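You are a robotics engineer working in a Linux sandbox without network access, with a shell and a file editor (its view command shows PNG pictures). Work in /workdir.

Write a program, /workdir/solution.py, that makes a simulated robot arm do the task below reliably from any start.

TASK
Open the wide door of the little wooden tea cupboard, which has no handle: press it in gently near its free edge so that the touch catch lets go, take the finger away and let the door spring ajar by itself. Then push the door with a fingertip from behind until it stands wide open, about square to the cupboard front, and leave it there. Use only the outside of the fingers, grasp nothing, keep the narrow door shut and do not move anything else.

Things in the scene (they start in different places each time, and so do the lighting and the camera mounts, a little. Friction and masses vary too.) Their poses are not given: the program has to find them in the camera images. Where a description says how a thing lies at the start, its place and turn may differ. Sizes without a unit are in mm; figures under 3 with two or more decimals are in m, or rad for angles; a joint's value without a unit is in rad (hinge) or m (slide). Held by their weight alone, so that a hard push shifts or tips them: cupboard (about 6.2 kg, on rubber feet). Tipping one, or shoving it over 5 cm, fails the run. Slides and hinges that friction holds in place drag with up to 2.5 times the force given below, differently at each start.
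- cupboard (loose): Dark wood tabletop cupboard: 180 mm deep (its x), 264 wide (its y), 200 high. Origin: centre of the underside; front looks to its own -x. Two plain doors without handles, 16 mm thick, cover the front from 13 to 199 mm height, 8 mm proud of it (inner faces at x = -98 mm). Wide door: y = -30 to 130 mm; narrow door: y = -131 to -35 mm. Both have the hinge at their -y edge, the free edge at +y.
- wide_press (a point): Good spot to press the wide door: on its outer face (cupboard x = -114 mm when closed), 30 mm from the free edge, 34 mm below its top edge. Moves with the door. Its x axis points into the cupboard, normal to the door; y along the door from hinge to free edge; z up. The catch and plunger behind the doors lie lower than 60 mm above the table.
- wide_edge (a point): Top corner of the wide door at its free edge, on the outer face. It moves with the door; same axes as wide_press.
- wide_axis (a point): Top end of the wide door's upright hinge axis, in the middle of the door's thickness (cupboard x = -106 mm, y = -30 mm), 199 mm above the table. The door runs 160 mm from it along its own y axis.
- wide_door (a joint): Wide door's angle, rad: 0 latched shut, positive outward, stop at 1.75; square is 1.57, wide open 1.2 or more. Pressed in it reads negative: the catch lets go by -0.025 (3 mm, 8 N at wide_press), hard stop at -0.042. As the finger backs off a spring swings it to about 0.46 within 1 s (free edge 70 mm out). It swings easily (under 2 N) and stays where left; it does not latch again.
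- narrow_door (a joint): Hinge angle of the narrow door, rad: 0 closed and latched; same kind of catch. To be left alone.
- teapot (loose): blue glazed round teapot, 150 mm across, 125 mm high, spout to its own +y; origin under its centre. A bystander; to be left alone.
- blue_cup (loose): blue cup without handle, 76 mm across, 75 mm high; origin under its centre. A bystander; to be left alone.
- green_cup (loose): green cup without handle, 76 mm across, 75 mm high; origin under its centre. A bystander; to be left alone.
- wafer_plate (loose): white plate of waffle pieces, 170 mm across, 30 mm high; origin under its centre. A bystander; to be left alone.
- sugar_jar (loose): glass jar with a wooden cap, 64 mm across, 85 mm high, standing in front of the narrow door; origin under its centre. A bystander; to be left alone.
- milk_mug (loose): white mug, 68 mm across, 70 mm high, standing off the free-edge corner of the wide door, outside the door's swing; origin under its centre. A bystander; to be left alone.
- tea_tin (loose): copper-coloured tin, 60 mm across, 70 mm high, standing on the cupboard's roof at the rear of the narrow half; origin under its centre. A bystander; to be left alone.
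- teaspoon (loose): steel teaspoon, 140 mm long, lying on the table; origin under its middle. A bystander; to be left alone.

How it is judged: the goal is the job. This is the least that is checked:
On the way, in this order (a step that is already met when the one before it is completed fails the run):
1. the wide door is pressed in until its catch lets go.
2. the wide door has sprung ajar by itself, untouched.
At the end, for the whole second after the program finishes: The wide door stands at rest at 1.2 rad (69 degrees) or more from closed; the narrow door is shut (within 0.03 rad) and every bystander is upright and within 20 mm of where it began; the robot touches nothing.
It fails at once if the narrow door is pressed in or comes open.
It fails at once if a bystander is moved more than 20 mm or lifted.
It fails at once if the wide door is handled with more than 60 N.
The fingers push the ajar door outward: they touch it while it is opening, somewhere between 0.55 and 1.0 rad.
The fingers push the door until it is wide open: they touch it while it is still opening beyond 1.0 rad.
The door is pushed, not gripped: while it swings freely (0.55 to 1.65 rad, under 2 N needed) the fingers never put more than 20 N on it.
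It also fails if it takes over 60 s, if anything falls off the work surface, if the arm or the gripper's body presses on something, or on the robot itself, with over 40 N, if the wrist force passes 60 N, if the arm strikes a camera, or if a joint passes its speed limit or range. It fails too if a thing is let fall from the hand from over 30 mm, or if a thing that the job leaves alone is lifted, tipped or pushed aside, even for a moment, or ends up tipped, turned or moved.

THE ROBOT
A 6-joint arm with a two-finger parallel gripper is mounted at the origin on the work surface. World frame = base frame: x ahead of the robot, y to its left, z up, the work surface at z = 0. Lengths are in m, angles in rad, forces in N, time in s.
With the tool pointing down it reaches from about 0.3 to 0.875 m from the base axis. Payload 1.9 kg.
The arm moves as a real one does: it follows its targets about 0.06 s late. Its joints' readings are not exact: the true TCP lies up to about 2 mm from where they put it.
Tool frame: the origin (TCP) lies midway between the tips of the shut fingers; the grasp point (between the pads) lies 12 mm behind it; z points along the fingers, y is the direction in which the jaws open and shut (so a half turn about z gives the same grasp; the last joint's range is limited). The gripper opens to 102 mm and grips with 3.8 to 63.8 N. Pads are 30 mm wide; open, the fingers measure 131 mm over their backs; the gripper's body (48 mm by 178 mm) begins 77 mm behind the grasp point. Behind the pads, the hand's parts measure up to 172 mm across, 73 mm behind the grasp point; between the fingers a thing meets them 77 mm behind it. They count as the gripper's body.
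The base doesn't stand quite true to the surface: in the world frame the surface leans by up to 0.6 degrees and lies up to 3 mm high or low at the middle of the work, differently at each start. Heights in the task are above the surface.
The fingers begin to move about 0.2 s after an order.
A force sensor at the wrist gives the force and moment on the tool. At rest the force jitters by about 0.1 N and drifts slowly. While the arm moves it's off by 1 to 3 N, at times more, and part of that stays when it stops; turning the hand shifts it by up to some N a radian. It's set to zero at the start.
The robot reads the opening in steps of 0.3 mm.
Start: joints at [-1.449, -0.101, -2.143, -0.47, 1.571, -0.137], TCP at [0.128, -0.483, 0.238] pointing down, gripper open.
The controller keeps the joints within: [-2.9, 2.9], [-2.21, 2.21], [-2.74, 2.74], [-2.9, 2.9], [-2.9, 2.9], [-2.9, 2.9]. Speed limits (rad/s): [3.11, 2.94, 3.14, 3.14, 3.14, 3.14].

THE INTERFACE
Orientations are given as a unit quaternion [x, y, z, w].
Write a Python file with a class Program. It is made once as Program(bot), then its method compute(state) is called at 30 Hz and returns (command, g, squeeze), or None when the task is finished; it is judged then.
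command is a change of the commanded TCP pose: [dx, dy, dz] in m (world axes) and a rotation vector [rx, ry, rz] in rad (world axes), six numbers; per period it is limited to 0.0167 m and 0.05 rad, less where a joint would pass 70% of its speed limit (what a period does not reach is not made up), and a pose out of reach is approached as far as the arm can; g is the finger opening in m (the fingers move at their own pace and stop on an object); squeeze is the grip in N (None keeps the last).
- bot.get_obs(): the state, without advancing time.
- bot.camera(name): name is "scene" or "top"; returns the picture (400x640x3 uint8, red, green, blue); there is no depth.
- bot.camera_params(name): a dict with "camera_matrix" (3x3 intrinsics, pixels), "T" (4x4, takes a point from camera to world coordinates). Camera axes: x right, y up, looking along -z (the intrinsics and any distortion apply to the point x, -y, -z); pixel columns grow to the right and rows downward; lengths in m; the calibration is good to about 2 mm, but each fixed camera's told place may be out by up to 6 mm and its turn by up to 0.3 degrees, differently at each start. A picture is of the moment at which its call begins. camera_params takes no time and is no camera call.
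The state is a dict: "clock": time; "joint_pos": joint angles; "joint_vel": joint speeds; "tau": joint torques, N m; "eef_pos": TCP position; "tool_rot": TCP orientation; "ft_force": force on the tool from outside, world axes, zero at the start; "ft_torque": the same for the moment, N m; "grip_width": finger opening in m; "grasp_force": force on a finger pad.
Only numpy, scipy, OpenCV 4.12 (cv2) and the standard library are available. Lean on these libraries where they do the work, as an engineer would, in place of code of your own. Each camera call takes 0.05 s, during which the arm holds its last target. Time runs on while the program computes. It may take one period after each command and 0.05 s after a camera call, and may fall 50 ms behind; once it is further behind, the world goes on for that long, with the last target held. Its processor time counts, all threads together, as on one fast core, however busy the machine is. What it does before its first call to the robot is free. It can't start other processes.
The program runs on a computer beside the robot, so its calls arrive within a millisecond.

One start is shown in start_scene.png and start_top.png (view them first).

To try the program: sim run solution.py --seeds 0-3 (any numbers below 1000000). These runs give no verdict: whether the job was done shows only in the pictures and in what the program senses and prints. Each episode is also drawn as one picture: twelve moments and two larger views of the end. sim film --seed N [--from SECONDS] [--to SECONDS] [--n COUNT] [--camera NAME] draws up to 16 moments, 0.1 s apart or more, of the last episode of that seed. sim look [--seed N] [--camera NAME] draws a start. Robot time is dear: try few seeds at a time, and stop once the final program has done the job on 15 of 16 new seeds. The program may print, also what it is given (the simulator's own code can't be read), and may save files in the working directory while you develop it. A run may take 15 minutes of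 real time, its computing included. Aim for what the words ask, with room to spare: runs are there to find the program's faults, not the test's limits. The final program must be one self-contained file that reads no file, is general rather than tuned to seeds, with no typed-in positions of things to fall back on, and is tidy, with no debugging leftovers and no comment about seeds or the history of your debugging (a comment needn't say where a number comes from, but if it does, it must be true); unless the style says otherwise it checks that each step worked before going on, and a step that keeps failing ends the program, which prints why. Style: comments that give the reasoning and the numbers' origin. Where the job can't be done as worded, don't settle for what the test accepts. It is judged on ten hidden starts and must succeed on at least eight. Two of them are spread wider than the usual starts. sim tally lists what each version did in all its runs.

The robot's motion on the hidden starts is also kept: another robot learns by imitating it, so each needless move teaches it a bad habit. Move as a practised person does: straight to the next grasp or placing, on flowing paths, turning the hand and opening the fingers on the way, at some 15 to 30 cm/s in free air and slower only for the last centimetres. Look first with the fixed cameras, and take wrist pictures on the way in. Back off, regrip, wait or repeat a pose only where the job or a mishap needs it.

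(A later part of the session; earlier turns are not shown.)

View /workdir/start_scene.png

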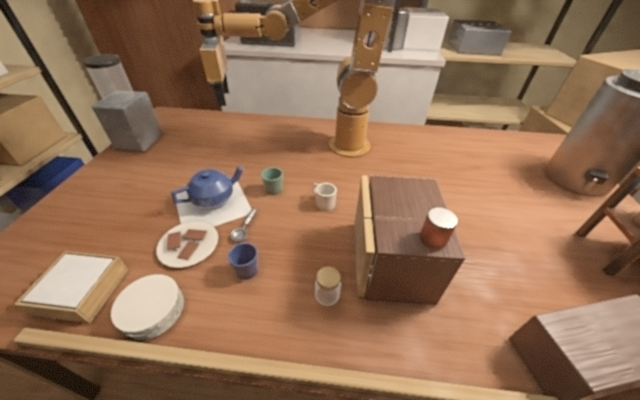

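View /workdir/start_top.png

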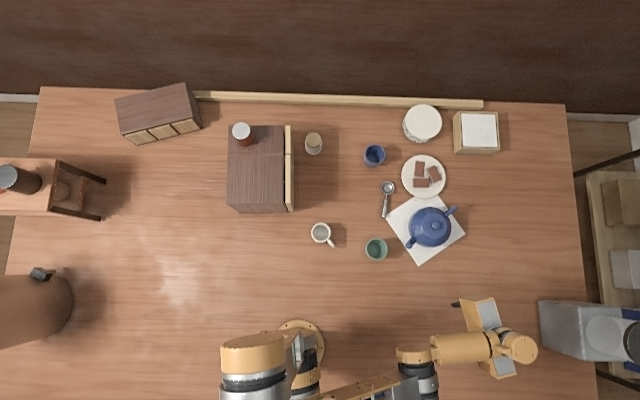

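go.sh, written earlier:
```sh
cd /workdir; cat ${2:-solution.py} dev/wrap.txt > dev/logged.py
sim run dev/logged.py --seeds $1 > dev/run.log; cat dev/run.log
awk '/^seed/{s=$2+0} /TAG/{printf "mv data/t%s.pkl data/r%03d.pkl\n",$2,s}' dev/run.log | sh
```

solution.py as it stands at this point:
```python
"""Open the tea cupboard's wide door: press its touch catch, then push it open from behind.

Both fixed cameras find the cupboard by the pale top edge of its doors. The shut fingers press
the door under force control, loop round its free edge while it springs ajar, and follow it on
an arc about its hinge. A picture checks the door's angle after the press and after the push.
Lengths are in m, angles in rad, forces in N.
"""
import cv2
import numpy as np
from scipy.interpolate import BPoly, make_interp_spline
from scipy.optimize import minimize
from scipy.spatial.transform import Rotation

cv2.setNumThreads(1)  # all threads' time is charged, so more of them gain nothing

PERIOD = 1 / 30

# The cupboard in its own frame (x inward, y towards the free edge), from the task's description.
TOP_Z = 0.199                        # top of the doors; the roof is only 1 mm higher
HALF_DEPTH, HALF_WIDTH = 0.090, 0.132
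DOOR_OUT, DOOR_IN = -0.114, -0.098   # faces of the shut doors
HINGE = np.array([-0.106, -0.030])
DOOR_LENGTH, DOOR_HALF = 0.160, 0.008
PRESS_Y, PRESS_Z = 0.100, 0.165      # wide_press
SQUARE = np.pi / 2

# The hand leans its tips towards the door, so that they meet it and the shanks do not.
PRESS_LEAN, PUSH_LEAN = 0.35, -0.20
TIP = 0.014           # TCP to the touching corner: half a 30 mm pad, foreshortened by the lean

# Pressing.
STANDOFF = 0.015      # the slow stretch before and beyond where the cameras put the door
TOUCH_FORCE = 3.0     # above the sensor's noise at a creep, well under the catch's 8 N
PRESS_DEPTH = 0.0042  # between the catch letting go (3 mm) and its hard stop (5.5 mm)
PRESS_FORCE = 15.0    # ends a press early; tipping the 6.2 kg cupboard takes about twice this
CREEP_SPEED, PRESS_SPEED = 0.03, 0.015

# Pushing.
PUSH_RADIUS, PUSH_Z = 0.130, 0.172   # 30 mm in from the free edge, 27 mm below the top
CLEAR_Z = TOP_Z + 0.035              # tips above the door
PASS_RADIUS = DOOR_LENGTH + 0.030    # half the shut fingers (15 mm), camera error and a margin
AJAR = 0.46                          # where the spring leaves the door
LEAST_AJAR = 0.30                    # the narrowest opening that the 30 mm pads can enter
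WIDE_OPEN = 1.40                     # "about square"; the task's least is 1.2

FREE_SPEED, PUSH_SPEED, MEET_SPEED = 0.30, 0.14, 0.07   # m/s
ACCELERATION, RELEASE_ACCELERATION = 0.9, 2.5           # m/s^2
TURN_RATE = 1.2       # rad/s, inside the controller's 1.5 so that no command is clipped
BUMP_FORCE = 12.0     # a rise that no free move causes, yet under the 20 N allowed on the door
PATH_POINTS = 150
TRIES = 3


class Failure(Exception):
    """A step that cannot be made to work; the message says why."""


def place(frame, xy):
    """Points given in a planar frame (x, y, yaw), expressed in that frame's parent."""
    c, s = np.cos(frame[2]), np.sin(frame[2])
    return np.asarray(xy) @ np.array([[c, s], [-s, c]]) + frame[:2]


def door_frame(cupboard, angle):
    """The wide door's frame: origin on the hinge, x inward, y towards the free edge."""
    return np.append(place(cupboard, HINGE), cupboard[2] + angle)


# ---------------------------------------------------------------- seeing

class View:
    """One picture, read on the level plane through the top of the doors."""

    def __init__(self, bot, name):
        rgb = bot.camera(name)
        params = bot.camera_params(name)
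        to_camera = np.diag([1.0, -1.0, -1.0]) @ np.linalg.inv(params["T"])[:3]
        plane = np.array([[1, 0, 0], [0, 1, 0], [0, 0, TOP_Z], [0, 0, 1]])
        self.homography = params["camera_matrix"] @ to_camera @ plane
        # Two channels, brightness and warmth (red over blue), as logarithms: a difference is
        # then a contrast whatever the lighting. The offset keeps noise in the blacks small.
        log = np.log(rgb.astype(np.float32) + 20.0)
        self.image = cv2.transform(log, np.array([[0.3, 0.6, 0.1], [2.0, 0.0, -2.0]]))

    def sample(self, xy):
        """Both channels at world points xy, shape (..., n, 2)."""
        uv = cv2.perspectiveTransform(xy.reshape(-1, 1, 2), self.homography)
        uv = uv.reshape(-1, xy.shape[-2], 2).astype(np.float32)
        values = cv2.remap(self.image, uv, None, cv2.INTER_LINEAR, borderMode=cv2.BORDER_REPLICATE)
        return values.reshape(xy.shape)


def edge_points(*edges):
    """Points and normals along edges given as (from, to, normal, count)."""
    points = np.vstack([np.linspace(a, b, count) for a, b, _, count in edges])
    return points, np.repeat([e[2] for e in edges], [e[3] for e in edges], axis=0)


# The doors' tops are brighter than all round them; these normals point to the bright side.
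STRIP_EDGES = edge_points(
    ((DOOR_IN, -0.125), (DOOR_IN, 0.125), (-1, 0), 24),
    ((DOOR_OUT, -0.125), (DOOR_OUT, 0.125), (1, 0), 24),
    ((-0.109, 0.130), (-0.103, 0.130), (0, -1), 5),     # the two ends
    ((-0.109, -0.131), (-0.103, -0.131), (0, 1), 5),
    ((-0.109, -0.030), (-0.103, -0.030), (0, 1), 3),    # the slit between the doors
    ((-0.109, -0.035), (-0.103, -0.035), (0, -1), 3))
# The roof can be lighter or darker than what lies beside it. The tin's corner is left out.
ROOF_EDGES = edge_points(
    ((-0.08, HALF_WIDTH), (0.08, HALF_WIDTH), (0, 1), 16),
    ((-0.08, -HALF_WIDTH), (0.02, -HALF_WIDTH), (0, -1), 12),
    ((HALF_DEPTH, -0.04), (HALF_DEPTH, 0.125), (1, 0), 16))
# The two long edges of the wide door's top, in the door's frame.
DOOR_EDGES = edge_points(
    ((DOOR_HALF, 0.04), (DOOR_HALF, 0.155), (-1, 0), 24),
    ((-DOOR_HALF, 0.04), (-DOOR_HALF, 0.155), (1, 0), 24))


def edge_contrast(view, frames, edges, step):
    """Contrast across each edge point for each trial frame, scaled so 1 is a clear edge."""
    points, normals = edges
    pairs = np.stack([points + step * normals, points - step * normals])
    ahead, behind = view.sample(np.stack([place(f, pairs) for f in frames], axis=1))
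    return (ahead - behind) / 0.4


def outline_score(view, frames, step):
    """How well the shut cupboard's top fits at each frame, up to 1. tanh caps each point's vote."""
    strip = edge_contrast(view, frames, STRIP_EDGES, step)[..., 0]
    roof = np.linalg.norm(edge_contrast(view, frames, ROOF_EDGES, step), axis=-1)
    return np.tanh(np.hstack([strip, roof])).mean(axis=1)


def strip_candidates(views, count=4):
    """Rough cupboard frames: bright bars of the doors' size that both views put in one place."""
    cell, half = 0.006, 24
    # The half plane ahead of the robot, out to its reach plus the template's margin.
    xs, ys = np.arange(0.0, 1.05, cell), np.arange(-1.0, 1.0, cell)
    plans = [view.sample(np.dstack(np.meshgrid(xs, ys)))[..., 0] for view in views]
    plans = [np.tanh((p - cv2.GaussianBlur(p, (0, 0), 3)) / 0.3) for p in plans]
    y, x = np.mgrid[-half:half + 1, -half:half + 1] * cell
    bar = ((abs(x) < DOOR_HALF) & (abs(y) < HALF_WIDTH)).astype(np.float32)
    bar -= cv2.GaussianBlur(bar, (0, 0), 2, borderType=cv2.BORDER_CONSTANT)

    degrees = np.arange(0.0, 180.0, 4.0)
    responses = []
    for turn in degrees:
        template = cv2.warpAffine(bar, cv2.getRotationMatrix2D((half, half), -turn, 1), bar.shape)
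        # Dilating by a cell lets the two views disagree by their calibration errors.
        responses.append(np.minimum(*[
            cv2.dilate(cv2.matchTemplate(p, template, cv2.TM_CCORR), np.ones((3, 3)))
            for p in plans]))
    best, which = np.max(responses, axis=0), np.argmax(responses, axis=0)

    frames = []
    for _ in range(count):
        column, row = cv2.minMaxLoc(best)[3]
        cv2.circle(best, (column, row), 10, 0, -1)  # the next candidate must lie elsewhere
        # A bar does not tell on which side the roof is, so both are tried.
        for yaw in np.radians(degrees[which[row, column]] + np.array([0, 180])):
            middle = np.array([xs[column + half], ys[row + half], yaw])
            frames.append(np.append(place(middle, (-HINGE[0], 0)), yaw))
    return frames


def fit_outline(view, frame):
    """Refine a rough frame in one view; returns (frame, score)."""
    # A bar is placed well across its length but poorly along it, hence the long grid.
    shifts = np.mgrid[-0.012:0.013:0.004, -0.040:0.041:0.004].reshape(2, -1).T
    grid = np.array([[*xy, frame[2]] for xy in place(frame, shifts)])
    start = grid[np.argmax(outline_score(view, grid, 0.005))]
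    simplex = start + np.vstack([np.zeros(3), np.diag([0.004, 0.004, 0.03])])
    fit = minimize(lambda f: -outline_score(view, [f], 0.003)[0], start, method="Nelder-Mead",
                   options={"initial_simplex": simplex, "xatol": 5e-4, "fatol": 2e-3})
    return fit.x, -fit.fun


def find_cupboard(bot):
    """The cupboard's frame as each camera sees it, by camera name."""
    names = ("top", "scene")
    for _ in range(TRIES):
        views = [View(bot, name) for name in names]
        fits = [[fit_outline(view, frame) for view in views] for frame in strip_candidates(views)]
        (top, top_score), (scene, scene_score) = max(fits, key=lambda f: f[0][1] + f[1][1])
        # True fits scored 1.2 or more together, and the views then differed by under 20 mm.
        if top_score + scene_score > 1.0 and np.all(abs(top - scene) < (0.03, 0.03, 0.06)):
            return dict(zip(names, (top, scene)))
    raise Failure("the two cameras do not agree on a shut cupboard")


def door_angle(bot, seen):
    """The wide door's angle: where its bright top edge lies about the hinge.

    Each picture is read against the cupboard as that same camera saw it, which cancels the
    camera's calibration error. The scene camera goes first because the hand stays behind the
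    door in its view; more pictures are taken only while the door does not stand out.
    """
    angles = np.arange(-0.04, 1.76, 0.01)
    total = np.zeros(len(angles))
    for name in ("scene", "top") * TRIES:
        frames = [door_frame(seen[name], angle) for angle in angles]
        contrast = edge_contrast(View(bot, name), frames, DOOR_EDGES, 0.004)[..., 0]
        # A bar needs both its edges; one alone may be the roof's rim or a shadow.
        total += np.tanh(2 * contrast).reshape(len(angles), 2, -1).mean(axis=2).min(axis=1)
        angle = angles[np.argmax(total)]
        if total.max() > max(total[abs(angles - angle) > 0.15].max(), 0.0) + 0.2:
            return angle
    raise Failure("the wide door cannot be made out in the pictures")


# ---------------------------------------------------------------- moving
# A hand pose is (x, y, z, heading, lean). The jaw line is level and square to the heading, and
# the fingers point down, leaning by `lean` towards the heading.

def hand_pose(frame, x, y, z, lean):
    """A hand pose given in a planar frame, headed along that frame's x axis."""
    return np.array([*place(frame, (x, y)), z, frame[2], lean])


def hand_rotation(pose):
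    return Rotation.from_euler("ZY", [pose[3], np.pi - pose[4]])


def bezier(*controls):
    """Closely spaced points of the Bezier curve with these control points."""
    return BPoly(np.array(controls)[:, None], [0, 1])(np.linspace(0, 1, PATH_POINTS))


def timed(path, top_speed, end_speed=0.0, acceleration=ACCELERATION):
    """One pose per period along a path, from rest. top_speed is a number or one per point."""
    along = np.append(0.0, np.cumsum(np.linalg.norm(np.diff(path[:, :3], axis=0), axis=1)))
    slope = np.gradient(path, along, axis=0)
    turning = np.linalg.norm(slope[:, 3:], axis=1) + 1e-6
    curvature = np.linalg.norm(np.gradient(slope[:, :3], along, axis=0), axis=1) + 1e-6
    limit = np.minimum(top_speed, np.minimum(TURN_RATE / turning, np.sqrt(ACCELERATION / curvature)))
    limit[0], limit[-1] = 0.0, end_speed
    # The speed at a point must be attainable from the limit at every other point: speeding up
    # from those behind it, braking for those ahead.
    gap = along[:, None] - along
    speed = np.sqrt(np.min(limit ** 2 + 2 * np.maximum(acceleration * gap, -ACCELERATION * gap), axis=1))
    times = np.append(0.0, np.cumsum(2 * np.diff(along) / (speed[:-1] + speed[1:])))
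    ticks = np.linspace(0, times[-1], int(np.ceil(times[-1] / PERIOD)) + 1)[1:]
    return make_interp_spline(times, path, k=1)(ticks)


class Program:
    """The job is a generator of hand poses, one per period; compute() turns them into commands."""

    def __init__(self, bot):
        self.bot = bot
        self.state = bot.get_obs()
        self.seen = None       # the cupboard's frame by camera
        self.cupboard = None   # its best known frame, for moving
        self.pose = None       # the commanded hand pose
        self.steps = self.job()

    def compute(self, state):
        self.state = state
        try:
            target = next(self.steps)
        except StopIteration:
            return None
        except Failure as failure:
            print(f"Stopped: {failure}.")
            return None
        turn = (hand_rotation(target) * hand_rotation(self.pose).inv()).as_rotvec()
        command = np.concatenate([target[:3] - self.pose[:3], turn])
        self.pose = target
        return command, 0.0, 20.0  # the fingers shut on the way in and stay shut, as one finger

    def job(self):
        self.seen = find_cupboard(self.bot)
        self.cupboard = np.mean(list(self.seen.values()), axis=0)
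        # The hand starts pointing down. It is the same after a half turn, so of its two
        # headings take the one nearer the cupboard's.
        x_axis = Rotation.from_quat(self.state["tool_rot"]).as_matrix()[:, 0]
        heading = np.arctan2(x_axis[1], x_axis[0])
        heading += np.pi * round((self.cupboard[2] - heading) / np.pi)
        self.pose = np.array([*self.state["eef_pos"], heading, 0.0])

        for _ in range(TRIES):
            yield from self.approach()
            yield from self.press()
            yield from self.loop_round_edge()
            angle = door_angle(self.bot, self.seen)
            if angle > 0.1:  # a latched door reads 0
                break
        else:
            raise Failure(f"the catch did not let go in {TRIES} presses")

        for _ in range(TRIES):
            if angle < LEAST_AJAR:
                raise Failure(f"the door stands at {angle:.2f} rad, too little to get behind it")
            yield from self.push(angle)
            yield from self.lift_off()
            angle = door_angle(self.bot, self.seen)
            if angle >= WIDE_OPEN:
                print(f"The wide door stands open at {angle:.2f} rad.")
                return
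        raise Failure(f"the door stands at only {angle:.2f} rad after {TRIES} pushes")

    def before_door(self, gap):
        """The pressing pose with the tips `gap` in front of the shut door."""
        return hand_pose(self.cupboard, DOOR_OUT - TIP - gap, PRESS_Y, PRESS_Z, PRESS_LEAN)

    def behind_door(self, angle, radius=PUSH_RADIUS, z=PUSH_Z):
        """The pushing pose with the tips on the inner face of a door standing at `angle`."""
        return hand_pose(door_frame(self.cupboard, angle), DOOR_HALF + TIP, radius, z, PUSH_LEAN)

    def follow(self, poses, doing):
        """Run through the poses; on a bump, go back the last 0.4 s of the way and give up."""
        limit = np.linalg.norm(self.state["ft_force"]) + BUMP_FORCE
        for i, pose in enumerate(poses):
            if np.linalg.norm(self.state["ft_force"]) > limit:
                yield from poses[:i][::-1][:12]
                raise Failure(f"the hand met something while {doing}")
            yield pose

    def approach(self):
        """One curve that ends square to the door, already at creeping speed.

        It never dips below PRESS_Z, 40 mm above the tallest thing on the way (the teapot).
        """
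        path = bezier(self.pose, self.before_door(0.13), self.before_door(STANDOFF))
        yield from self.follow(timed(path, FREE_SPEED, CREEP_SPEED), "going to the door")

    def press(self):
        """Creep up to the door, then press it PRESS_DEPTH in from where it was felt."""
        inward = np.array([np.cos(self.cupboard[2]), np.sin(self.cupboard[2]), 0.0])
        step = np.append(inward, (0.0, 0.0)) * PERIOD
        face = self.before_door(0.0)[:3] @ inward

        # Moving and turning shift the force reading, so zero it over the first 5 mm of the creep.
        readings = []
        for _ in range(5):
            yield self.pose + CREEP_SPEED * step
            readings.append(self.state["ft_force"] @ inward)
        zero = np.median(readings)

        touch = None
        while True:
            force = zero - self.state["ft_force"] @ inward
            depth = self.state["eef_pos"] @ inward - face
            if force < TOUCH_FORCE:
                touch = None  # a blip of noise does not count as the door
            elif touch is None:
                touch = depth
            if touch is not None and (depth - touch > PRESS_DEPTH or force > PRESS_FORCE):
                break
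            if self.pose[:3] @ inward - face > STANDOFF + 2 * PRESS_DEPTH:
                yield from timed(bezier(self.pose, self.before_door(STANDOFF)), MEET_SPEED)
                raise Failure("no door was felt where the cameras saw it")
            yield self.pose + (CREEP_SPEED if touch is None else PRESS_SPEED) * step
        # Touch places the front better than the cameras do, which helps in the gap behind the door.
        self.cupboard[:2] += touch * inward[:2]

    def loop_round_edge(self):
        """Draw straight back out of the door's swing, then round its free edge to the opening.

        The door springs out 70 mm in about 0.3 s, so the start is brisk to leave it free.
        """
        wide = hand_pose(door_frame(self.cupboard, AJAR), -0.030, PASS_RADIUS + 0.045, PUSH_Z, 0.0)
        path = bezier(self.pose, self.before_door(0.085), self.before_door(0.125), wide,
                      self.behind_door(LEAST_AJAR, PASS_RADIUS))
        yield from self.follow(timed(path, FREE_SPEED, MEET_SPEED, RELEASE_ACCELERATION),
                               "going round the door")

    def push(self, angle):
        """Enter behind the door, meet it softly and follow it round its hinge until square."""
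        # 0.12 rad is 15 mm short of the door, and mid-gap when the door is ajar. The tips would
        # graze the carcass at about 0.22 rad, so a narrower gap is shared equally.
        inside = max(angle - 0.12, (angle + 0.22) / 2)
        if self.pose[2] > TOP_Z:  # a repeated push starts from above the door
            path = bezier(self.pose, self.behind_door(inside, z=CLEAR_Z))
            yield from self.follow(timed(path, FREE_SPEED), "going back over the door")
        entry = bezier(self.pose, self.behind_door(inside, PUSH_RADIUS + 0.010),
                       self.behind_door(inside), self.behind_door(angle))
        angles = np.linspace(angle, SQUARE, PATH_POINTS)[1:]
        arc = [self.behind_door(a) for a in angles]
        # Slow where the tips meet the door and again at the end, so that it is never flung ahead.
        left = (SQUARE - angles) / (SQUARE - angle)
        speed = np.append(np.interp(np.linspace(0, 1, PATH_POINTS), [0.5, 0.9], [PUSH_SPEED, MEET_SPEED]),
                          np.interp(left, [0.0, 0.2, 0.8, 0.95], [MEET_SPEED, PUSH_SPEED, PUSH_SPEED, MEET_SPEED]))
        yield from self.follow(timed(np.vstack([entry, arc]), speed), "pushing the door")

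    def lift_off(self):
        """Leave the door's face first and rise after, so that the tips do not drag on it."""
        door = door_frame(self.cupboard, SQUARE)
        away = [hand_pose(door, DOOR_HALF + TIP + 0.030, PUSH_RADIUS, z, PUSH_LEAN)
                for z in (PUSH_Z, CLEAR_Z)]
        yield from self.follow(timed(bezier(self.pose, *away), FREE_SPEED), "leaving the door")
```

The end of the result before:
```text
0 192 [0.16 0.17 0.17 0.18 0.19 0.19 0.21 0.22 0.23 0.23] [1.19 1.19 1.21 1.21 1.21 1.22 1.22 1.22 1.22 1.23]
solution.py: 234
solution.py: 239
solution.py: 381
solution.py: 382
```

```bash
cd /workdir; python3 - <<'E'
s=open('solution.py').read()
def rep(a,b):
    global s
    assert a in s,a
    s=s.replace(a,b)
rep('''    limit = np.minimum(top_speed, np.minimum(TURN_RATE / turning, np.sqrt(ACCELERATION / curvature)))
''','''    limit = np.minimum(TURN_RATE / turning, np.sqrt(ACCELERATION / curvature))
    limit = np.minimum(limit, top_speed)
''')
rep('''    speed = np.sqrt(np.min(limit ** 2 + 2 * np.maximum(acceleration * gap, -ACCELERATION * gap), axis=1))
''','''    gain = 2 * np.maximum(acceleration * gap, -ACCELERATION * gap)
    speed = np.sqrt(np.min(limit ** 2 + gain, axis=1))
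''')
a=s.index("        left = (SQUARE"); b=s.index("        yield from self.follow(timed(np.vstack")
s=s[:a]+'''        # The breakpoints are shares of the entry and of the arc.
        share = np.linspace(0, 1, PATH_POINTS)
        slow, fast = MEET_SPEED, PUSH_SPEED
        speed = np.append(np.interp(share, [0.5, 0.9], [fast, slow]),
                          np.interp(share[1:], [0.05, 0.2, 0.8, 1.0], [slow, fast, fast, slow]))
'''+s[b:]
rep('''        angles = np.linspace(angle, SQUARE, PATH_POINTS)[1:]
        arc = [self.behind_door(a) for a in angles]
''','''        arc = [self.behind_door(a) for a in np.linspace(angle, SQUARE, PATH_POINTS)[1:]]
''')
rep("# True fits scored 1.2 or more together, and the views then differed by under 20 mm.","# Measured: true fits score about 1.2 or more together, with the views under 20 mm apart.")
rep('''        if total.max() > max(''','''        # Trust the peak when it is well above that of any clearly different angle.
        if total.max() > max(''')
open('solution.py','w').write(s)
E
awk 'length>100{print FILENAME": "FNR}' solution.py; sh dev/go.sh 100-107 | grep -v -e TAG -e drawn -e printed; python3 dev/an.py $(seq 100 107)
```

View /workdir/pics/m.png

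```text
seed 100: ran (8.8 s, 0.2 s of it while the program computed)
  peaks (forces smoothed over 0.04 s; joint_speed as a share of its limit): {'wrist_N': 8.97, 'joint_speed': 0.42}
    The wide door stands open at 1.53 rad.
seed 101: ran (8.42 s, 0.23 s of it while the program computed)
  peaks (forces smoothed over 0.04 s; joint_speed as a share of its limit): {'wrist_N': 8.97, 'joint_speed': 0.51}
    The wide door stands open at 1.56 rad.
seed 102: ran (8.8 s, 0.2 s of it while the program computed)
  peaks (forces smoothed over 0.04 s; joint_speed as a share of its limit): {'wrist_N': 9.35, 'joint_speed': 0.43}
    The wide door stands open at 1.56 rad.
seed 103: ran (8.62 s, 0.15 s of it while the program computed)
  peaks (forces smoothed over 0.04 s; joint_speed as a share of its limit): {'wrist_N': 9.12, 'joint_speed': 0.43}
    The wide door stands open at 1.59 rad.
seed 104: ran (8.55 s, 0.15 s of it while the program computed)
  peaks (forces smoothed over 0.04 s; joint_speed as a share of its limit): {'wrist_N': 8.15, 'joint_speed': 0.41}
    The wide door stands open at 1.55 rad.
seed 105: ran (8.61 s, 0.24 s of it while the program computed)
  peaks (forces smoothed over 0.04 s; joint_speed as a share of its limit): {'wrist_N': 8.4, 'joint_speed': 0.45}
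    The wide door stands open at 1.56 rad.
seed 106: ran (8.67 s, 0.13 s of it while the program computed)
  peaks (forces smoothed over 0.04 s; joint_speed as a share of its limit): {'wrist_N': 9.12, 'joint_speed': 0.42}
    The wide door stands open at 1.58 rad.
seed 107: ran (8.73 s, 0.17 s of it while the program computed)
  peaks (forces smoothed over 0.04 s; joint_speed as a share of its limit): {'wrist_N': 8.85, 'joint_speed': 0.42}
    The wide door stands open at 1.58 rad.
8 run
100 [0.58 0.14 1.73] touch 1.6 depth 5.0 Fn 8.8 Fapp 3.7 Fpush 3.7 j3 -2.48 j6 1.11  s 0.44(0.81/0.13) s 1.53(0.91/0.21) t 0.82(0.15/0.13) s 1.53(0.91/0.21)
101 [0.58 0.02 1.71] touch -2.3 depth 4.8 Fn 8.9 Fapp 4.2 Fpush 5.1 j3 -2.46 j6 0.90  s 0.44(0.61/0.18) s 1.56(0.80/0.20) t 1.67(0.24/0.17) s 1.56(0.80/0.20)
102 [0.55 0.22 1.69] touch -2.6 depth 4.7 Fn 8.0 Fapp 4.2 Fpush 4.6 j3 -2.54 j6 1.29  s 0.43(0.68/0.15) s 1.56(0.84/0.16) t 0.98(0.23/0.06) s 1.56(0.84/0.14)
103 [0.55 0.17 1.72] touch -2.6 depth 5.0 Fn 9.1 Fapp 3.5 Fpush 5.5 j3 -2.56 j6 1.16  s 0.44(0.93/0.03) s 1.59(0.81/0.37) t 1.07(0.20/0.18) s 1.59(0.81/0.36)
104 [0.56 0.14 1.74] touch -3.4 depth 4.6 Fn 7.7 Fapp 3.9 Fpush 4.7 j3 -2.53 j6 1.08  s 0.43(0.73/0.13) s 1.55(0.82/0.14) t 1.09(0.17/0.12) s 1.55(0.82/0.13)
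105 [0.55 0.16 1.85] touch -5.0 depth 4.8 Fn 8.4 Fapp 4.9 Fpush 4.5 j3 -2.52 j6 1.00  s 0.44(0.78/0.09) s 1.56(0.92/0.13) t 1.64(0.23/0.20) s 1.56(0.92/0.13)
106 [0.61 0.1  1.53] touch 1.9 depth 5.0 Fn 8.3 Fapp 4.4 Fpush 4.7 j3 -2.45 j6 1.26  s 0.45(0.96/0.10) s 1.58(0.85/0.05) t 1.17(0.15/0.06) s 1.58(0.85/0.05)
107 [0.56 0.12 1.72] touch 3.8 depth 4.9 Fn 9.1 Fapp 4.3 Fpush 4.7 j3 -2.55 j6 1.08  s 0.44(0.77/0.09) s 1.58(0.79/0.05) t 0.88(0.18/0.14) s 1.58(0.79/0.06)
```

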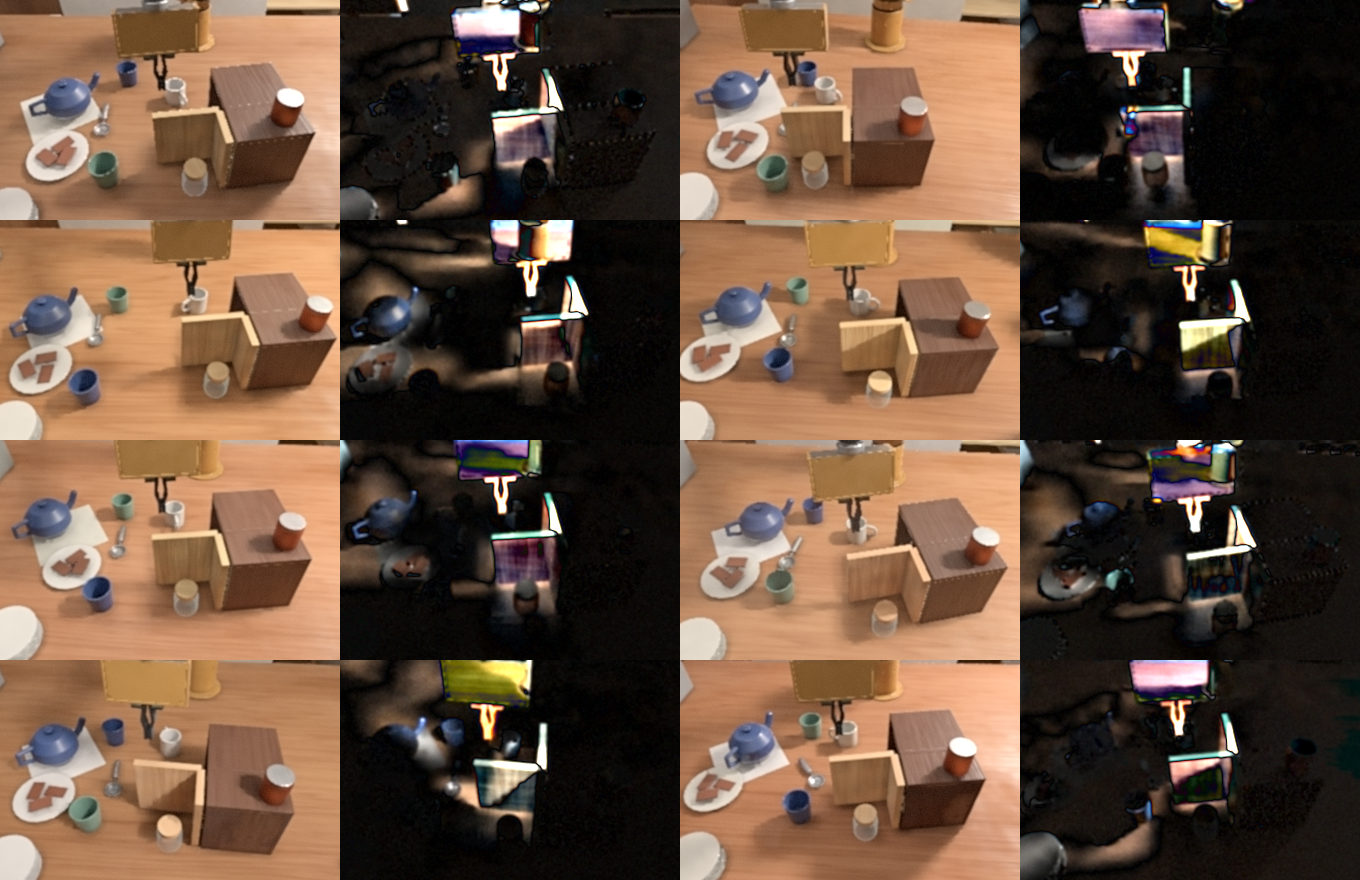

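```bash
cd /workdir; sh dev/go.sh 108-115 | grep -v -e TAG -e drawn -e printed; python3 dev/an.py $(seq 108 115)
cat > dev/sw.py <<'E'
import sys,pickle,glob; sys.path.insert(0,'.')
import solution as S, numpy as np, cv2
class B:
    def __init__(s,p): s.p=p
    def camera(s,n): return s.p[2]
    def camera_params(s,n): return s.p[3]
S.TOP_Z=.01;T=[]
for k in (101,17,12,108,109,110,111,112,113,114,115,6):
    L=pickle.load(open('data/r%03d.pkl'%k,'rb')); c=L['seen']['top']; tp=[p for p in L['pics'] if p[0]=='top']; row=[]
    for p in (tp[0],tp[-1]):
        g=np.dstack(np.meshgrid(np.arange(-.45,-.05,.0013),np.arange(-.2,.22,.0013)))
        im=cv2.remap(p[2],cv2.perspectiveTransform(S.place(c,g),S.View(B(p),'').homography).astype(np.float32),None,cv2.INTER_CUBIC)
        a=np.linspace(0,1.62,40); arc=np.vstack([S.HINGE,S.HINGE+.161*np.c_[-np.sin(a),np.cos(a)]])
        cv2.polylines(im,[((arc-[-.45,-.2])/.0013).astype(np.int32)],True,(0,255,0)); row.append(im)
    T.append(np.hstack(row))
cv2.imwrite('pics/z.png',np.vstack([np.hstack(T[i:i+3]) for i in range(0,12,3)])[...,::-1])
E
python3 dev/sw.py
```

View /workdir/pics/m.png

View /workdir/pics/z.png

```text
seed 108: ran (8.63 s, 0.13 s of it while the program computed)
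  peaks (forces smoothed over 0.04 s; joint_speed as a share of its limit): {'wrist_N': 8.66, 'joint_speed': 0.42}
    The wide door stands open at 1.52 rad.
seed 109: ran (8.72 s, 0.15 s of it while the program computed)
  peaks (forces smoothed over 0.04 s; joint_speed as a share of its limit): {'wrist_N': 7.95, 'joint_speed': 0.41}
    The wide door stands open at 1.56 rad.
seed 110: ran (8.89 s, 0.19 s of it while the program computed)
  peaks (forces smoothed over 0.04 s; joint_speed as a share of its limit): {'wrist_N': 8.29, 'joint_speed': 0.42}
    The wide door stands open at 1.54 rad.
seed 111: ran (8.74 s, 0.24 s of it while the program computed)
  peaks (forces smoothed over 0.04 s; joint_speed as a share of its limit): {'wrist_N': 8.62, 'joint_speed': 0.46}
    The wide door stands open at 1.53 rad.
seed 112: ran (8.82 s, 0.15 s of it while the program computed)
  peaks (forces smoothed over 0.04 s; joint_speed as a share of its limit): {'wrist_N': 11.07, 'joint_speed': 0.44}
    The wide door stands open at 1.56 rad.
seed 113: ran (8.69 s, 0.23 s of it while the program computed)
  peaks (forces smoothed over 0.04 s; joint_speed as a share of its limit): {'wrist_N': 8.74, 'joint_speed': 0.46}
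    The wide door stands open at 1.59 rad.
seed 114: ran (8.62 s, 0.16 s of it while the program computed)
  peaks (forces smoothed over 0.04 s; joint_speed as a share of its limit): {'wrist_N': 8.17, 'joint_speed': 0.46}
    The wide door stands open at 1.55 rad.
seed 115: ran (8.69 s, 0.16 s of it while the program computed)
  peaks (forces smoothed over 0.04 s; joint_speed as a share of its limit): {'wrist_N': 8.39, 'joint_speed': 0.5}
    The wide door stands open at 1.58 rad.
8 run
108 [0.58 0.15 1.64] touch -1.4 depth 4.8 Fn 8.0 Fapp 3.8 Fpush 4.1 j3 -2.49 j6 1.23  s 0.46(0.86/0.12) s 1.52(0.93/0.16) t 1.08(0.17/0.10) s 1.52(0.93/0.16)
109 [0.53 0.19 1.88] touch -0.6 depth 4.6 Fn 8.0 Fapp 3.9 Fpush 4.1 j3 -2.55 j6 1.03  s 0.45(0.92/0.03) s 1.56(0.66/0.01) t 0.92(0.23/0.17) s 1.56(0.66/0.04)
110 [0.52 0.24 1.97] touch -2.3 depth 5.0 Fn 8.1 Fapp 3.7 Fpush 5.1 j3 -2.52 j6 1.04  s 0.44(0.75/-0.02) s 1.54(0.98/0.04) t 0.91(0.28/0.09) s 1.54(0.98/0.02)
111 [0.52 0.11 1.86] touch 2.4 depth 5.0 Fn 8.4 Fapp 4.0 Fpush 4.3 j3 -2.60 j6 0.90  s 0.43(0.81/0.16) s 1.53(0.82/0.14) t 1.57(0.68/0.18) s 1.53(0.83/0.15)
112 [0.59 0.25 1.45] touch -2.4 depth 4.7 Fn 8.3 Fapp 5.3 Fpush 4.2 j3 -2.48 j6 1.67  s 0.46(0.74/0.08) s 1.56(0.77/0.16) t 1.65(0.28/0.19) s 1.56(0.78/0.16)
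113 [0.53 0.16 1.91] touch -2.6 depth 5.0 Fn 9.0 Fapp 3.2 Fpush 5.6 j3 -2.55 j6 0.94  s 0.44(0.87/0.05) s 1.59(0.85/0.06) t 0.94(0.27/0.15) s 1.59(0.85/0.10)
114 [0.56 0.14 1.83] touch -1.3 depth 5.0 Fn 8.7 Fapp 3.1 Fpush 5.1 j3 -2.50 j6 0.99  s 0.46(0.98/0.16) s 1.55(0.33/0.09) t 1.57(0.20/0.19) s 1.55(0.32/0.12)
115 [0.58 0.1  1.84] touch 1.9 depth 4.8 Fn 8.7 Fapp 3.9 Fpush 3.4 j3 -2.46 j6 0.92  s 0.44(0.72/0.10) s 1.58(0.91/0.06) t 1.62(0.20/0.16) s 1.58(0.91/0.06)
```

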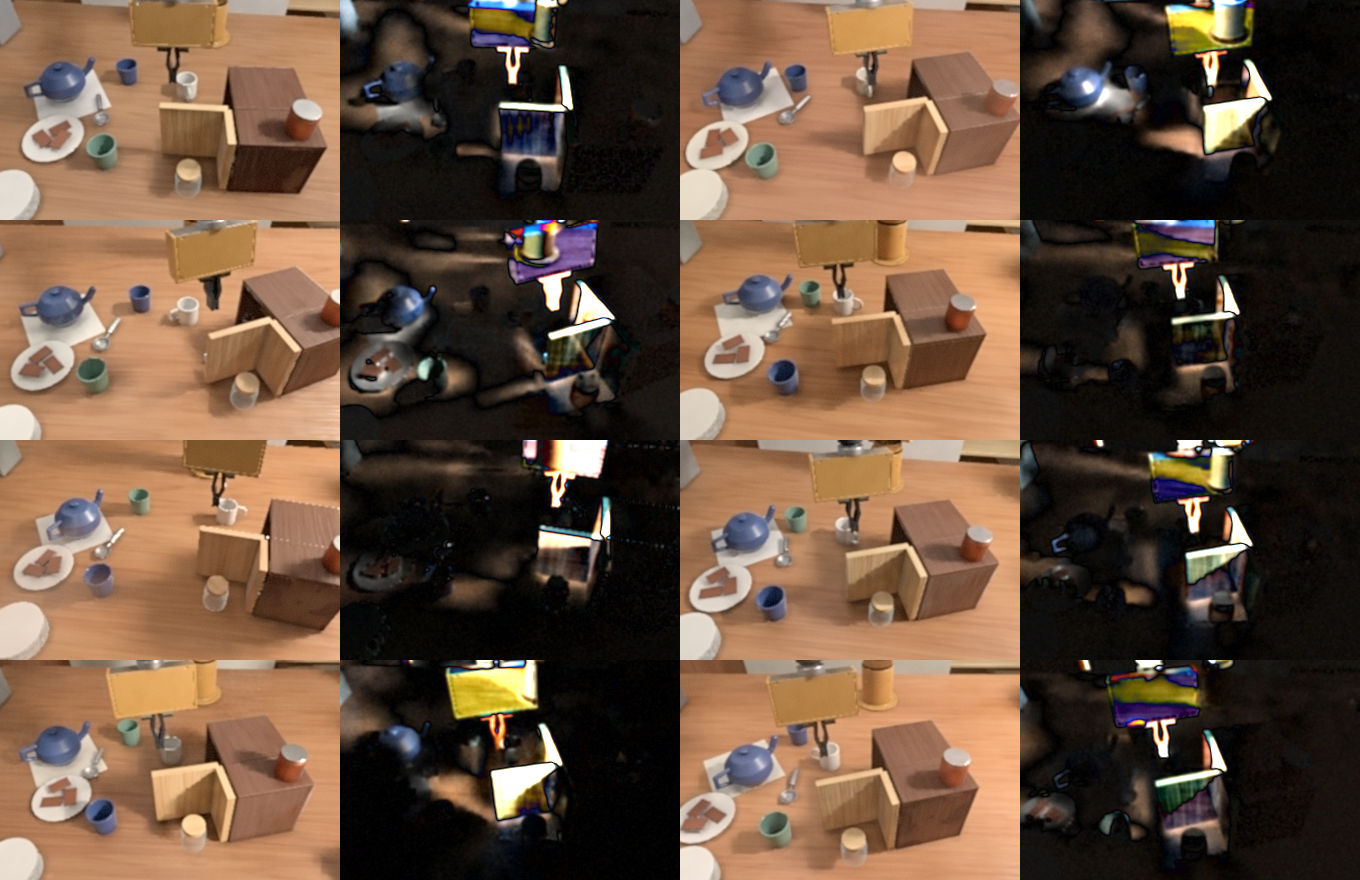

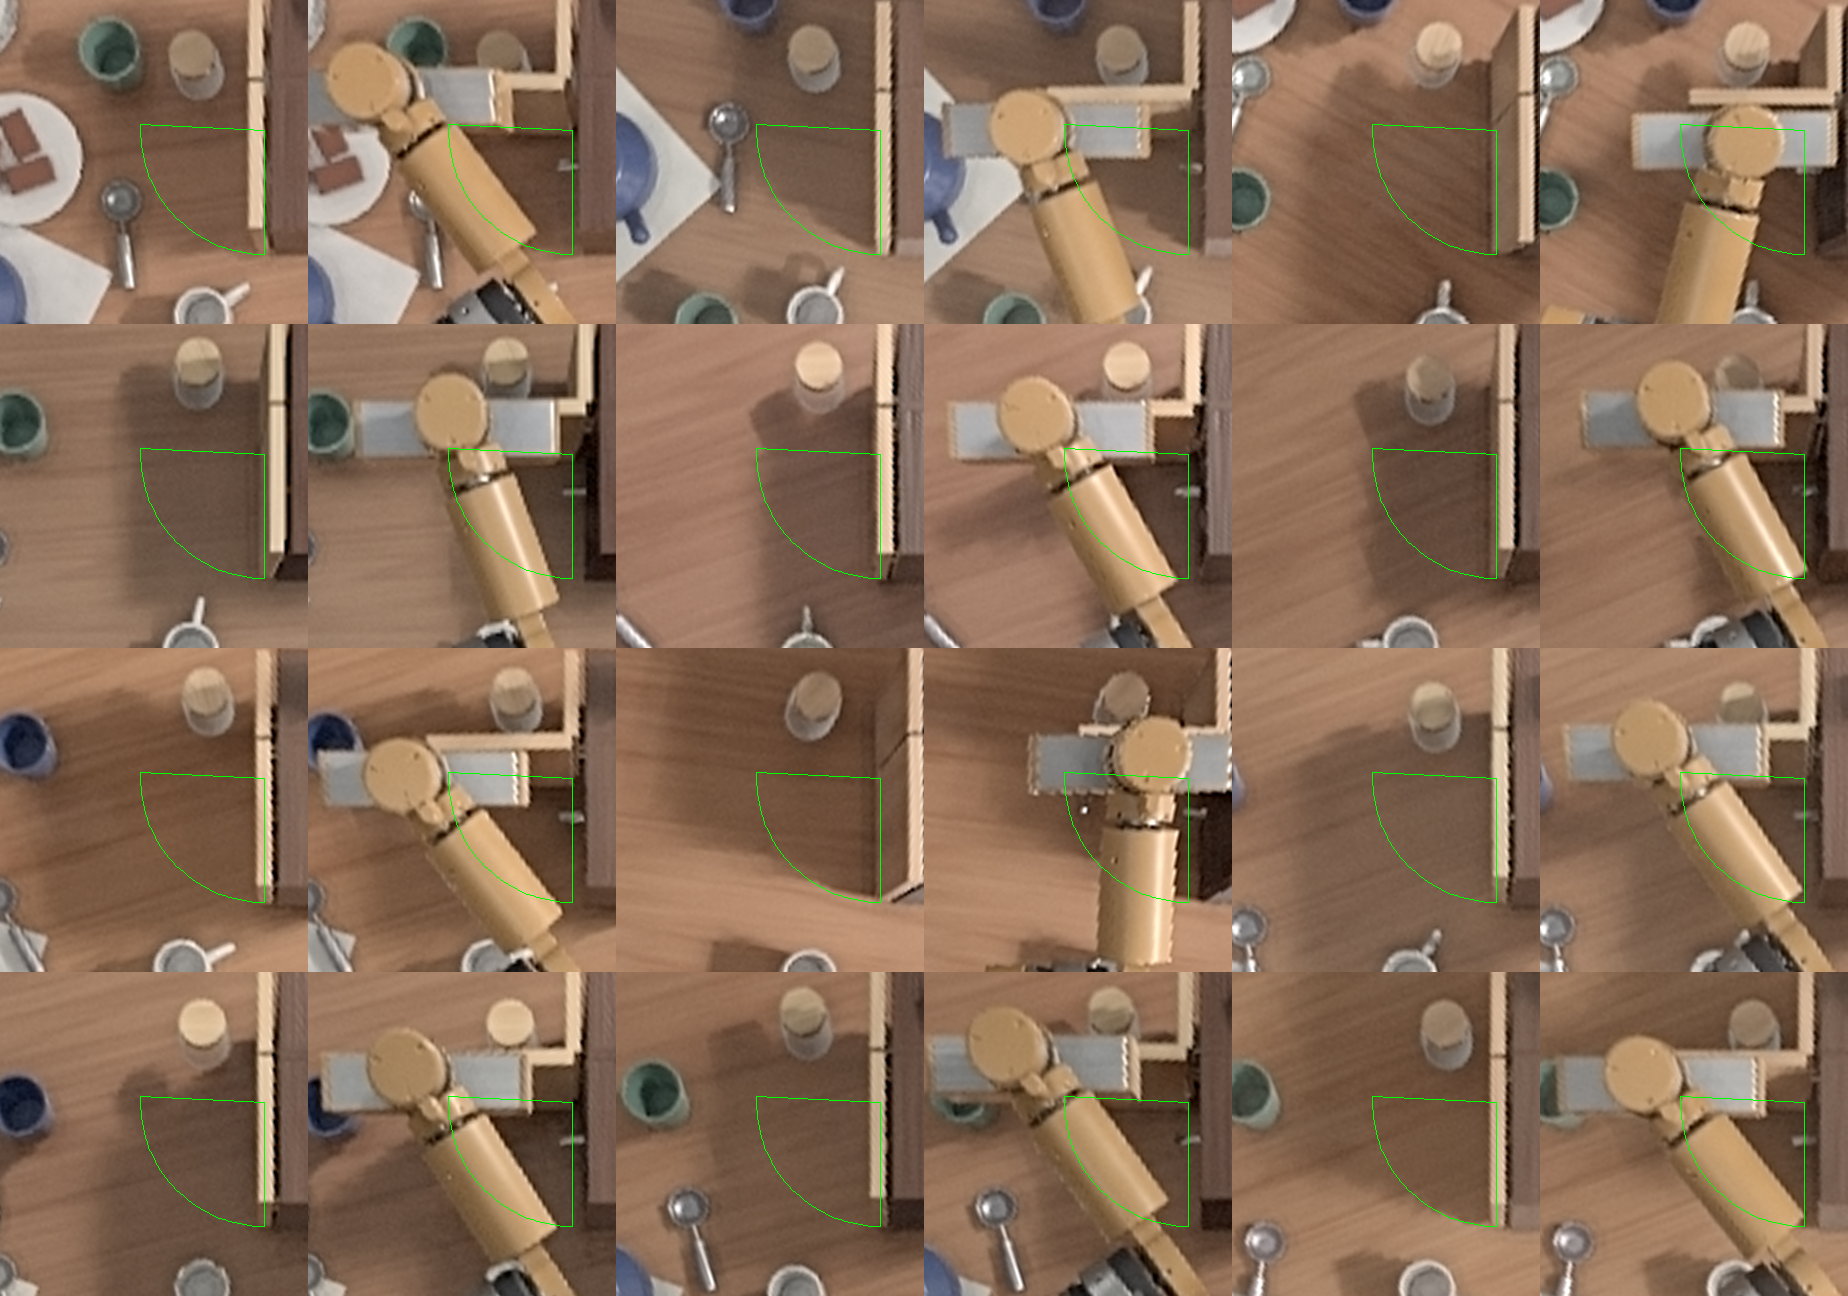

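```bash
cd /workdir; sim run solution.py --seeds 116; sim tally | tail -20; sed -n 1,60p solution.py; sed -n '/^def bezier/,$p' solution.py
```

```text
seed 116: ran (8.4 s, 0.13 s of it while the program computed)
  peaks (forces smoothed over 0.04 s; joint_speed as a share of its limit): {'wrist_N': 8.13, 'joint_speed': 0.41}
  printed:
    The wide door stands open at 1.56 rad.
seed 116 drawn, picture: /workdir/pics/film_50_116.png
1 run
version 1, dev/grab.py: 2 runs, on seeds 0-1; peak wrist force 0 N, highest fall 0 mm, largest shift of a thing to be left alone 0 mm
version 2, dev/grab.py: 24 runs, on seeds 0-23; peak wrist force 0 N, highest fall 0 mm, largest shift of a thing to be left alone 0 mm
version 3, dev/logged.py: 1 runs, on seeds 0; peak wrist force 18 N, highest fall 0 mm, largest shift of a thing to be left alone 0 mm
version 4, dev/logged.py: 4 runs, on seeds 6,12,17,21; peak wrist force 11 N, highest fall 0 mm, largest shift of a thing to be left alone 0 mm
version 5, dev/logged.py: 1 runs, on seeds 3; peak wrist force 1 N, highest fall 0 mm, largest shift of a thing to be left alone 0 mm
version 6, dev/logged.py: 1 runs, on seeds 3; peak wrist force 10 N, highest fall 0 mm, largest shift of a thing to be left alone 0 mm
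version 7, dev/logged.py: 16 runs, on seeds 100-115; peak wrist force 11 N, highest fall 0 mm, largest shift of a thing to be left alone 0 mm
version 8, solution.py as it stands: 1 runs, on seeds 116; peak wrist force 8 N, highest fall 0 mm, largest shift of a thing to be left alone 0 mm
"""Open the tea cupboard's wide door: press its touch catch, then push it open from behind.

Both fixed cameras find the cupboard by the pale top edge of its doors. The shut fingers press
the door under force control, loop round its free edge while it springs ajar, and follow it on
an arc about its hinge. A picture checks the door's angle after the press and after the push.
Lengths are in m, angles in rad, forces in N.
"""
import cv2
import numpy as np
from scipy.interpolate import BPoly, make_interp_spline
from scipy.optimize import minimize
from scipy.spatial.transform import Rotation

cv2.setNumThreads(1)  # all threads' time is charged, so more of them gain nothing

PERIOD = 1 / 30

# The cupboard in its own frame (x inward, y towards the free edge), from the task's description.
TOP_Z = 0.199                        # top of the doors; the roof is only 1 mm higher
HALF_DEPTH, HALF_WIDTH = 0.090, 0.132
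DOOR_OUT, DOOR_IN = -0.114, -0.098   # faces of the shut doors
HINGE = np.array([-0.106, -0.030])
DOOR_LENGTH, DOOR_HALF = 0.160, 0.008
PRESS_Y, PRESS_Z = 0.100, 0.165      # wide_press
SQUARE = np.pi / 2

# The hand leans its tips towards the door, so that they meet it and the shanks do not.
PRESS_LEAN, PUSH_LEAN = 0.35, -0.20
TIP = 0.014           # TCP to the touching corner: half a 30 mm pad, foreshortened by the lean

# Pressing.
STANDOFF = 0.015      # the slow stretch before and beyond where the cameras put the door
TOUCH_FORCE = 3.0     # above the sensor's noise at a creep, well under the catch's 8 N
PRESS_DEPTH = 0.0042  # between the catch letting go (3 mm) and its hard stop (5.5 mm)
PRESS_FORCE = 15.0    # ends a press early; tipping the 6.2 kg cupboard takes about twice this
CREEP_SPEED, PRESS_SPEED = 0.03, 0.015

# Pushing.
PUSH_RADIUS, PUSH_Z = 0.130, 0.172   # 30 mm in from the free edge, 27 mm below the top
CLEAR_Z = TOP_Z + 0.035              # tips above the door
PASS_RADIUS = DOOR_LENGTH + 0.030    # half the shut fingers (15 mm), camera error and a margin
AJAR = 0.46                          # where the spring leaves the door
LEAST_AJAR = 0.30                    # the narrowest opening that the 30 mm pads can enter
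WIDE_OPEN = 1.40                     # "about square"; the task's least is 1.2

FREE_SPEED, PUSH_SPEED, MEET_SPEED = 0.30, 0.14, 0.07   # m/s
ACCELERATION, RELEASE_ACCELERATION = 0.9, 2.5           # m/s^2
TURN_RATE = 1.2       # rad/s, inside the controller's 1.5 so that no command is clipped
BUMP_FORCE = 12.0     # a rise that no free move causes, yet under the 20 N allowed on the door
PATH_POINTS = 150
TRIES = 3


class Failure(Exception):
    """A step that cannot be made to work; the message says why."""


def place(frame, xy):
    """Points given in a planar frame (x, y, yaw), expressed in that frame's parent."""
    c, s = np.cos(frame[2]), np.sin(frame[2])
def bezier(*controls):
    """Closely spaced points of the Bezier curve with these control points."""
    return BPoly(np.array(controls)[:, None], [0, 1])(np.linspace(0, 1, PATH_POINTS))


def timed(path, top_speed, end_speed=0.0, acceleration=ACCELERATION):
    """One pose per period along a path, from rest. top_speed is a number or one per point."""
    along = np.append(0.0, np.cumsum(np.linalg.norm(np.diff(path[:, :3], axis=0), axis=1)))
    slope = np.gradient(path, along, axis=0)
    turning = np.linalg.norm(slope[:, 3:], axis=1) + 1e-6
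    curvature = np.linalg.norm(np.gradient(slope[:, :3], along, axis=0), axis=1) + 1e-6
    limit = np.minimum(TURN_RATE / turning, np.sqrt(ACCELERATION / curvature))
    limit = np.minimum(limit, top_speed)
    limit[0], limit[-1] = 0.0, end_speed
    # The speed at a point must be attainable from the limit at every other point: speeding up
    # from those behind it, braking for those ahead.
    gap = along[:, None] - along
    gain = 2 * np.maximum(acceleration * gap, -ACCELERATION * gap)
    speed = np.sqrt(np.min(limit ** 2 + gain, axis=1))
    times = np.append(0.0, np.cumsum(2 * np.diff(along) / (speed[:-1] + speed[1:])))
    ticks = np.linspace(0, times[-1], int(np.ceil(times[-1] / PERIOD)) + 1)[1:]
    return make_interp_spline(times, path, k=1)(ticks)


class Program:
    """The job is a generator of hand poses, one per period; compute() turns them into commands."""

    def __init__(self, bot):
        self.bot = bot
        self.state = bot.get_obs()
        self.seen = None       # the cupboard's frame by camera
        self.cupboard = None   # its best known frame, for moving
        self.pose = None       # the commanded hand pose
        self.steps = self.job()

    def compute(self, state):
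        self.state = state
        try:
            target = next(self.steps)
        except StopIteration:
            return None
        except Failure as failure:
            print(f"Stopped: {failure}.")
            return None
        turn = (hand_rotation(target) * hand_rotation(self.pose).inv()).as_rotvec()
        command = np.concatenate([target[:3] - self.pose[:3], turn])
        self.pose = target
        return command, 0.0, 20.0  # the fingers shut on the way in and stay shut, as one finger

    def job(self):
        self.seen = find_cupboard(self.bot)
        self.cupboard = np.mean(list(self.seen.values()), axis=0)
        # The hand starts pointing down. It is the same after a half turn, so of its two
        # headings take the one nearer the cupboard's.
        x_axis = Rotation.from_quat(self.state["tool_rot"]).as_matrix()[:, 0]
        heading = np.arctan2(x_axis[1], x_axis[0])
        heading += np.pi * round((self.cupboard[2] - heading) / np.pi)
        self.pose = np.array([*self.state["eef_pos"], heading, 0.0])

        for _ in range(TRIES):
            yield from self.approach()
            yield from self.press()
            yield from self.loop_round_edge()
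            angle = door_angle(self.bot, self.seen)
            if angle > 0.1:  # a latched door reads 0
                break
        else:
            raise Failure(f"the catch did not let go in {TRIES} presses")

        for _ in range(TRIES):
            if angle < LEAST_AJAR:
                raise Failure(f"the door stands at {angle:.2f} rad, too little to get behind it")
            yield from self.push(angle)
            yield from self.lift_off()
            angle = door_angle(self.bot, self.seen)
            if angle >= WIDE_OPEN:
                print(f"The wide door stands open at {angle:.2f} rad.")
                return
        raise Failure(f"the door stands at only {angle:.2f} rad after {TRIES} pushes")

    def before_door(self, gap):
        """The pressing pose with the tips `gap` in front of the shut door."""
        return hand_pose(self.cupboard, DOOR_OUT - TIP - gap, PRESS_Y, PRESS_Z, PRESS_LEAN)

    def behind_door(self, angle, radius=PUSH_RADIUS, z=PUSH_Z):
        """The pushing pose with the tips on the inner face of a door standing at `angle`."""
        return hand_pose(door_frame(self.cupboard, angle), DOOR_HALF + TIP, radius, z, PUSH_LEAN)

    def follow(self, poses, doing):
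        """Run through the poses; on a bump, go back the last 0.4 s of the way and give up."""
        limit = np.linalg.norm(self.state["ft_force"]) + BUMP_FORCE
        for i, pose in enumerate(poses):
            if np.linalg.norm(self.state["ft_force"]) > limit:
                yield from poses[:i][::-1][:12]
                raise Failure(f"the hand met something while {doing}")
            yield pose

    def approach(self):
        """One curve that ends square to the door, already at creeping speed.

        It never dips below PRESS_Z, 40 mm above the tallest thing on the way (the teapot).
        """
        path = bezier(self.pose, self.before_door(0.13), self.before_door(STANDOFF))
        yield from self.follow(timed(path, FREE_SPEED, CREEP_SPEED), "going to the door")

    def press(self):
        """Creep up to the door, then press it PRESS_DEPTH in from where it was felt."""
        inward = np.array([np.cos(self.cupboard[2]), np.sin(self.cupboard[2]), 0.0])
        step = np.append(inward, (0.0, 0.0)) * PERIOD
        face = self.before_door(0.0)[:3] @ inward

        # Moving and turning shift the force reading, so zero it over the first 5 mm of the creep.
        readings = []
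        for _ in range(5):
            yield self.pose + CREEP_SPEED * step
            readings.append(self.state["ft_force"] @ inward)
        zero = np.median(readings)

        touch = None
        while True:
            force = zero - self.state["ft_force"] @ inward
            depth = self.state["eef_pos"] @ inward - face
            if force < TOUCH_FORCE:
                touch = None  # a blip of noise does not count as the door
            elif touch is None:
                touch = depth
            if touch is not None and (depth - touch > PRESS_DEPTH or force > PRESS_FORCE):
                break
            if self.pose[:3] @ inward - face > STANDOFF + 2 * PRESS_DEPTH:
                yield from timed(bezier(self.pose, self.before_door(STANDOFF)), MEET_SPEED)
                raise Failure("no door was felt where the cameras saw it")
            yield self.pose + (CREEP_SPEED if touch is None else PRESS_SPEED) * step
        # Touch places the front better than the cameras do, which helps in the gap behind the door.
        self.cupboard[:2] += touch * inward[:2]

    def loop_round_edge(self):
        """Draw straight back out of the door's swing, then round its free edge to the opening.

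        The door springs out 70 mm in about 0.3 s, so the start is brisk to leave it free.
        """
        wide = hand_pose(door_frame(self.cupboard, AJAR), -0.030, PASS_RADIUS + 0.045, PUSH_Z, 0.0)
        path = bezier(self.pose, self.before_door(0.085), self.before_door(0.125), wide,
                      self.behind_door(LEAST_AJAR, PASS_RADIUS))
        yield from self.follow(timed(path, FREE_SPEED, MEET_SPEED, RELEASE_ACCELERATION),
                               "going round the door")

    def push(self, angle):
        """Enter behind the door, meet it softly and follow it round its hinge until square."""
        # 0.12 rad is 15 mm short of the door, and mid-gap when the door is ajar. The tips would
        # graze the carcass at about 0.22 rad, so a narrower gap is shared equally.
        inside = max(angle - 0.12, (angle + 0.22) / 2)
        if self.pose[2] > TOP_Z:  # a repeated push starts from above the door
            path = bezier(self.pose, self.behind_door(inside, z=CLEAR_Z))
            yield from self.follow(timed(path, FREE_SPEED), "going back over the door")
        entry = bezier(self.pose, self.behind_door(inside, PUSH_RADIUS + 0.010),
                       self.behind_door(inside), self.behind_door(angle))
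        arc = [self.behind_door(a) for a in np.linspace(angle, SQUARE, PATH_POINTS)[1:]]
        # Slow where the tips meet the door and again at the end, so that it is never flung ahead.
        # The breakpoints are shares of the entry and of the arc.
        share = np.linspace(0, 1, PATH_POINTS)
        slow, fast = MEET_SPEED, PUSH_SPEED
        speed = np.append(np.interp(share, [0.5, 0.9], [fast, slow]),
                          np.interp(share[1:], [0.05, 0.2, 0.8, 1.0], [slow, fast, fast, slow]))
        yield from self.follow(timed(np.vstack([entry, arc]), speed), "pushing the door")

    def lift_off(self):
        """Leave the door's face first and rise after, so that the tips do not drag on it."""
        door = door_frame(self.cupboard, SQUARE)
        away = [hand_pose(door, DOOR_HALF + TIP + 0.030, PUSH_RADIUS, z, PUSH_LEAN)
                for z in (PUSH_Z, CLEAR_Z)]
        yield from self.follow(timed(bezier(self.pose, *away), FREE_SPEED), "leaving the door")
```

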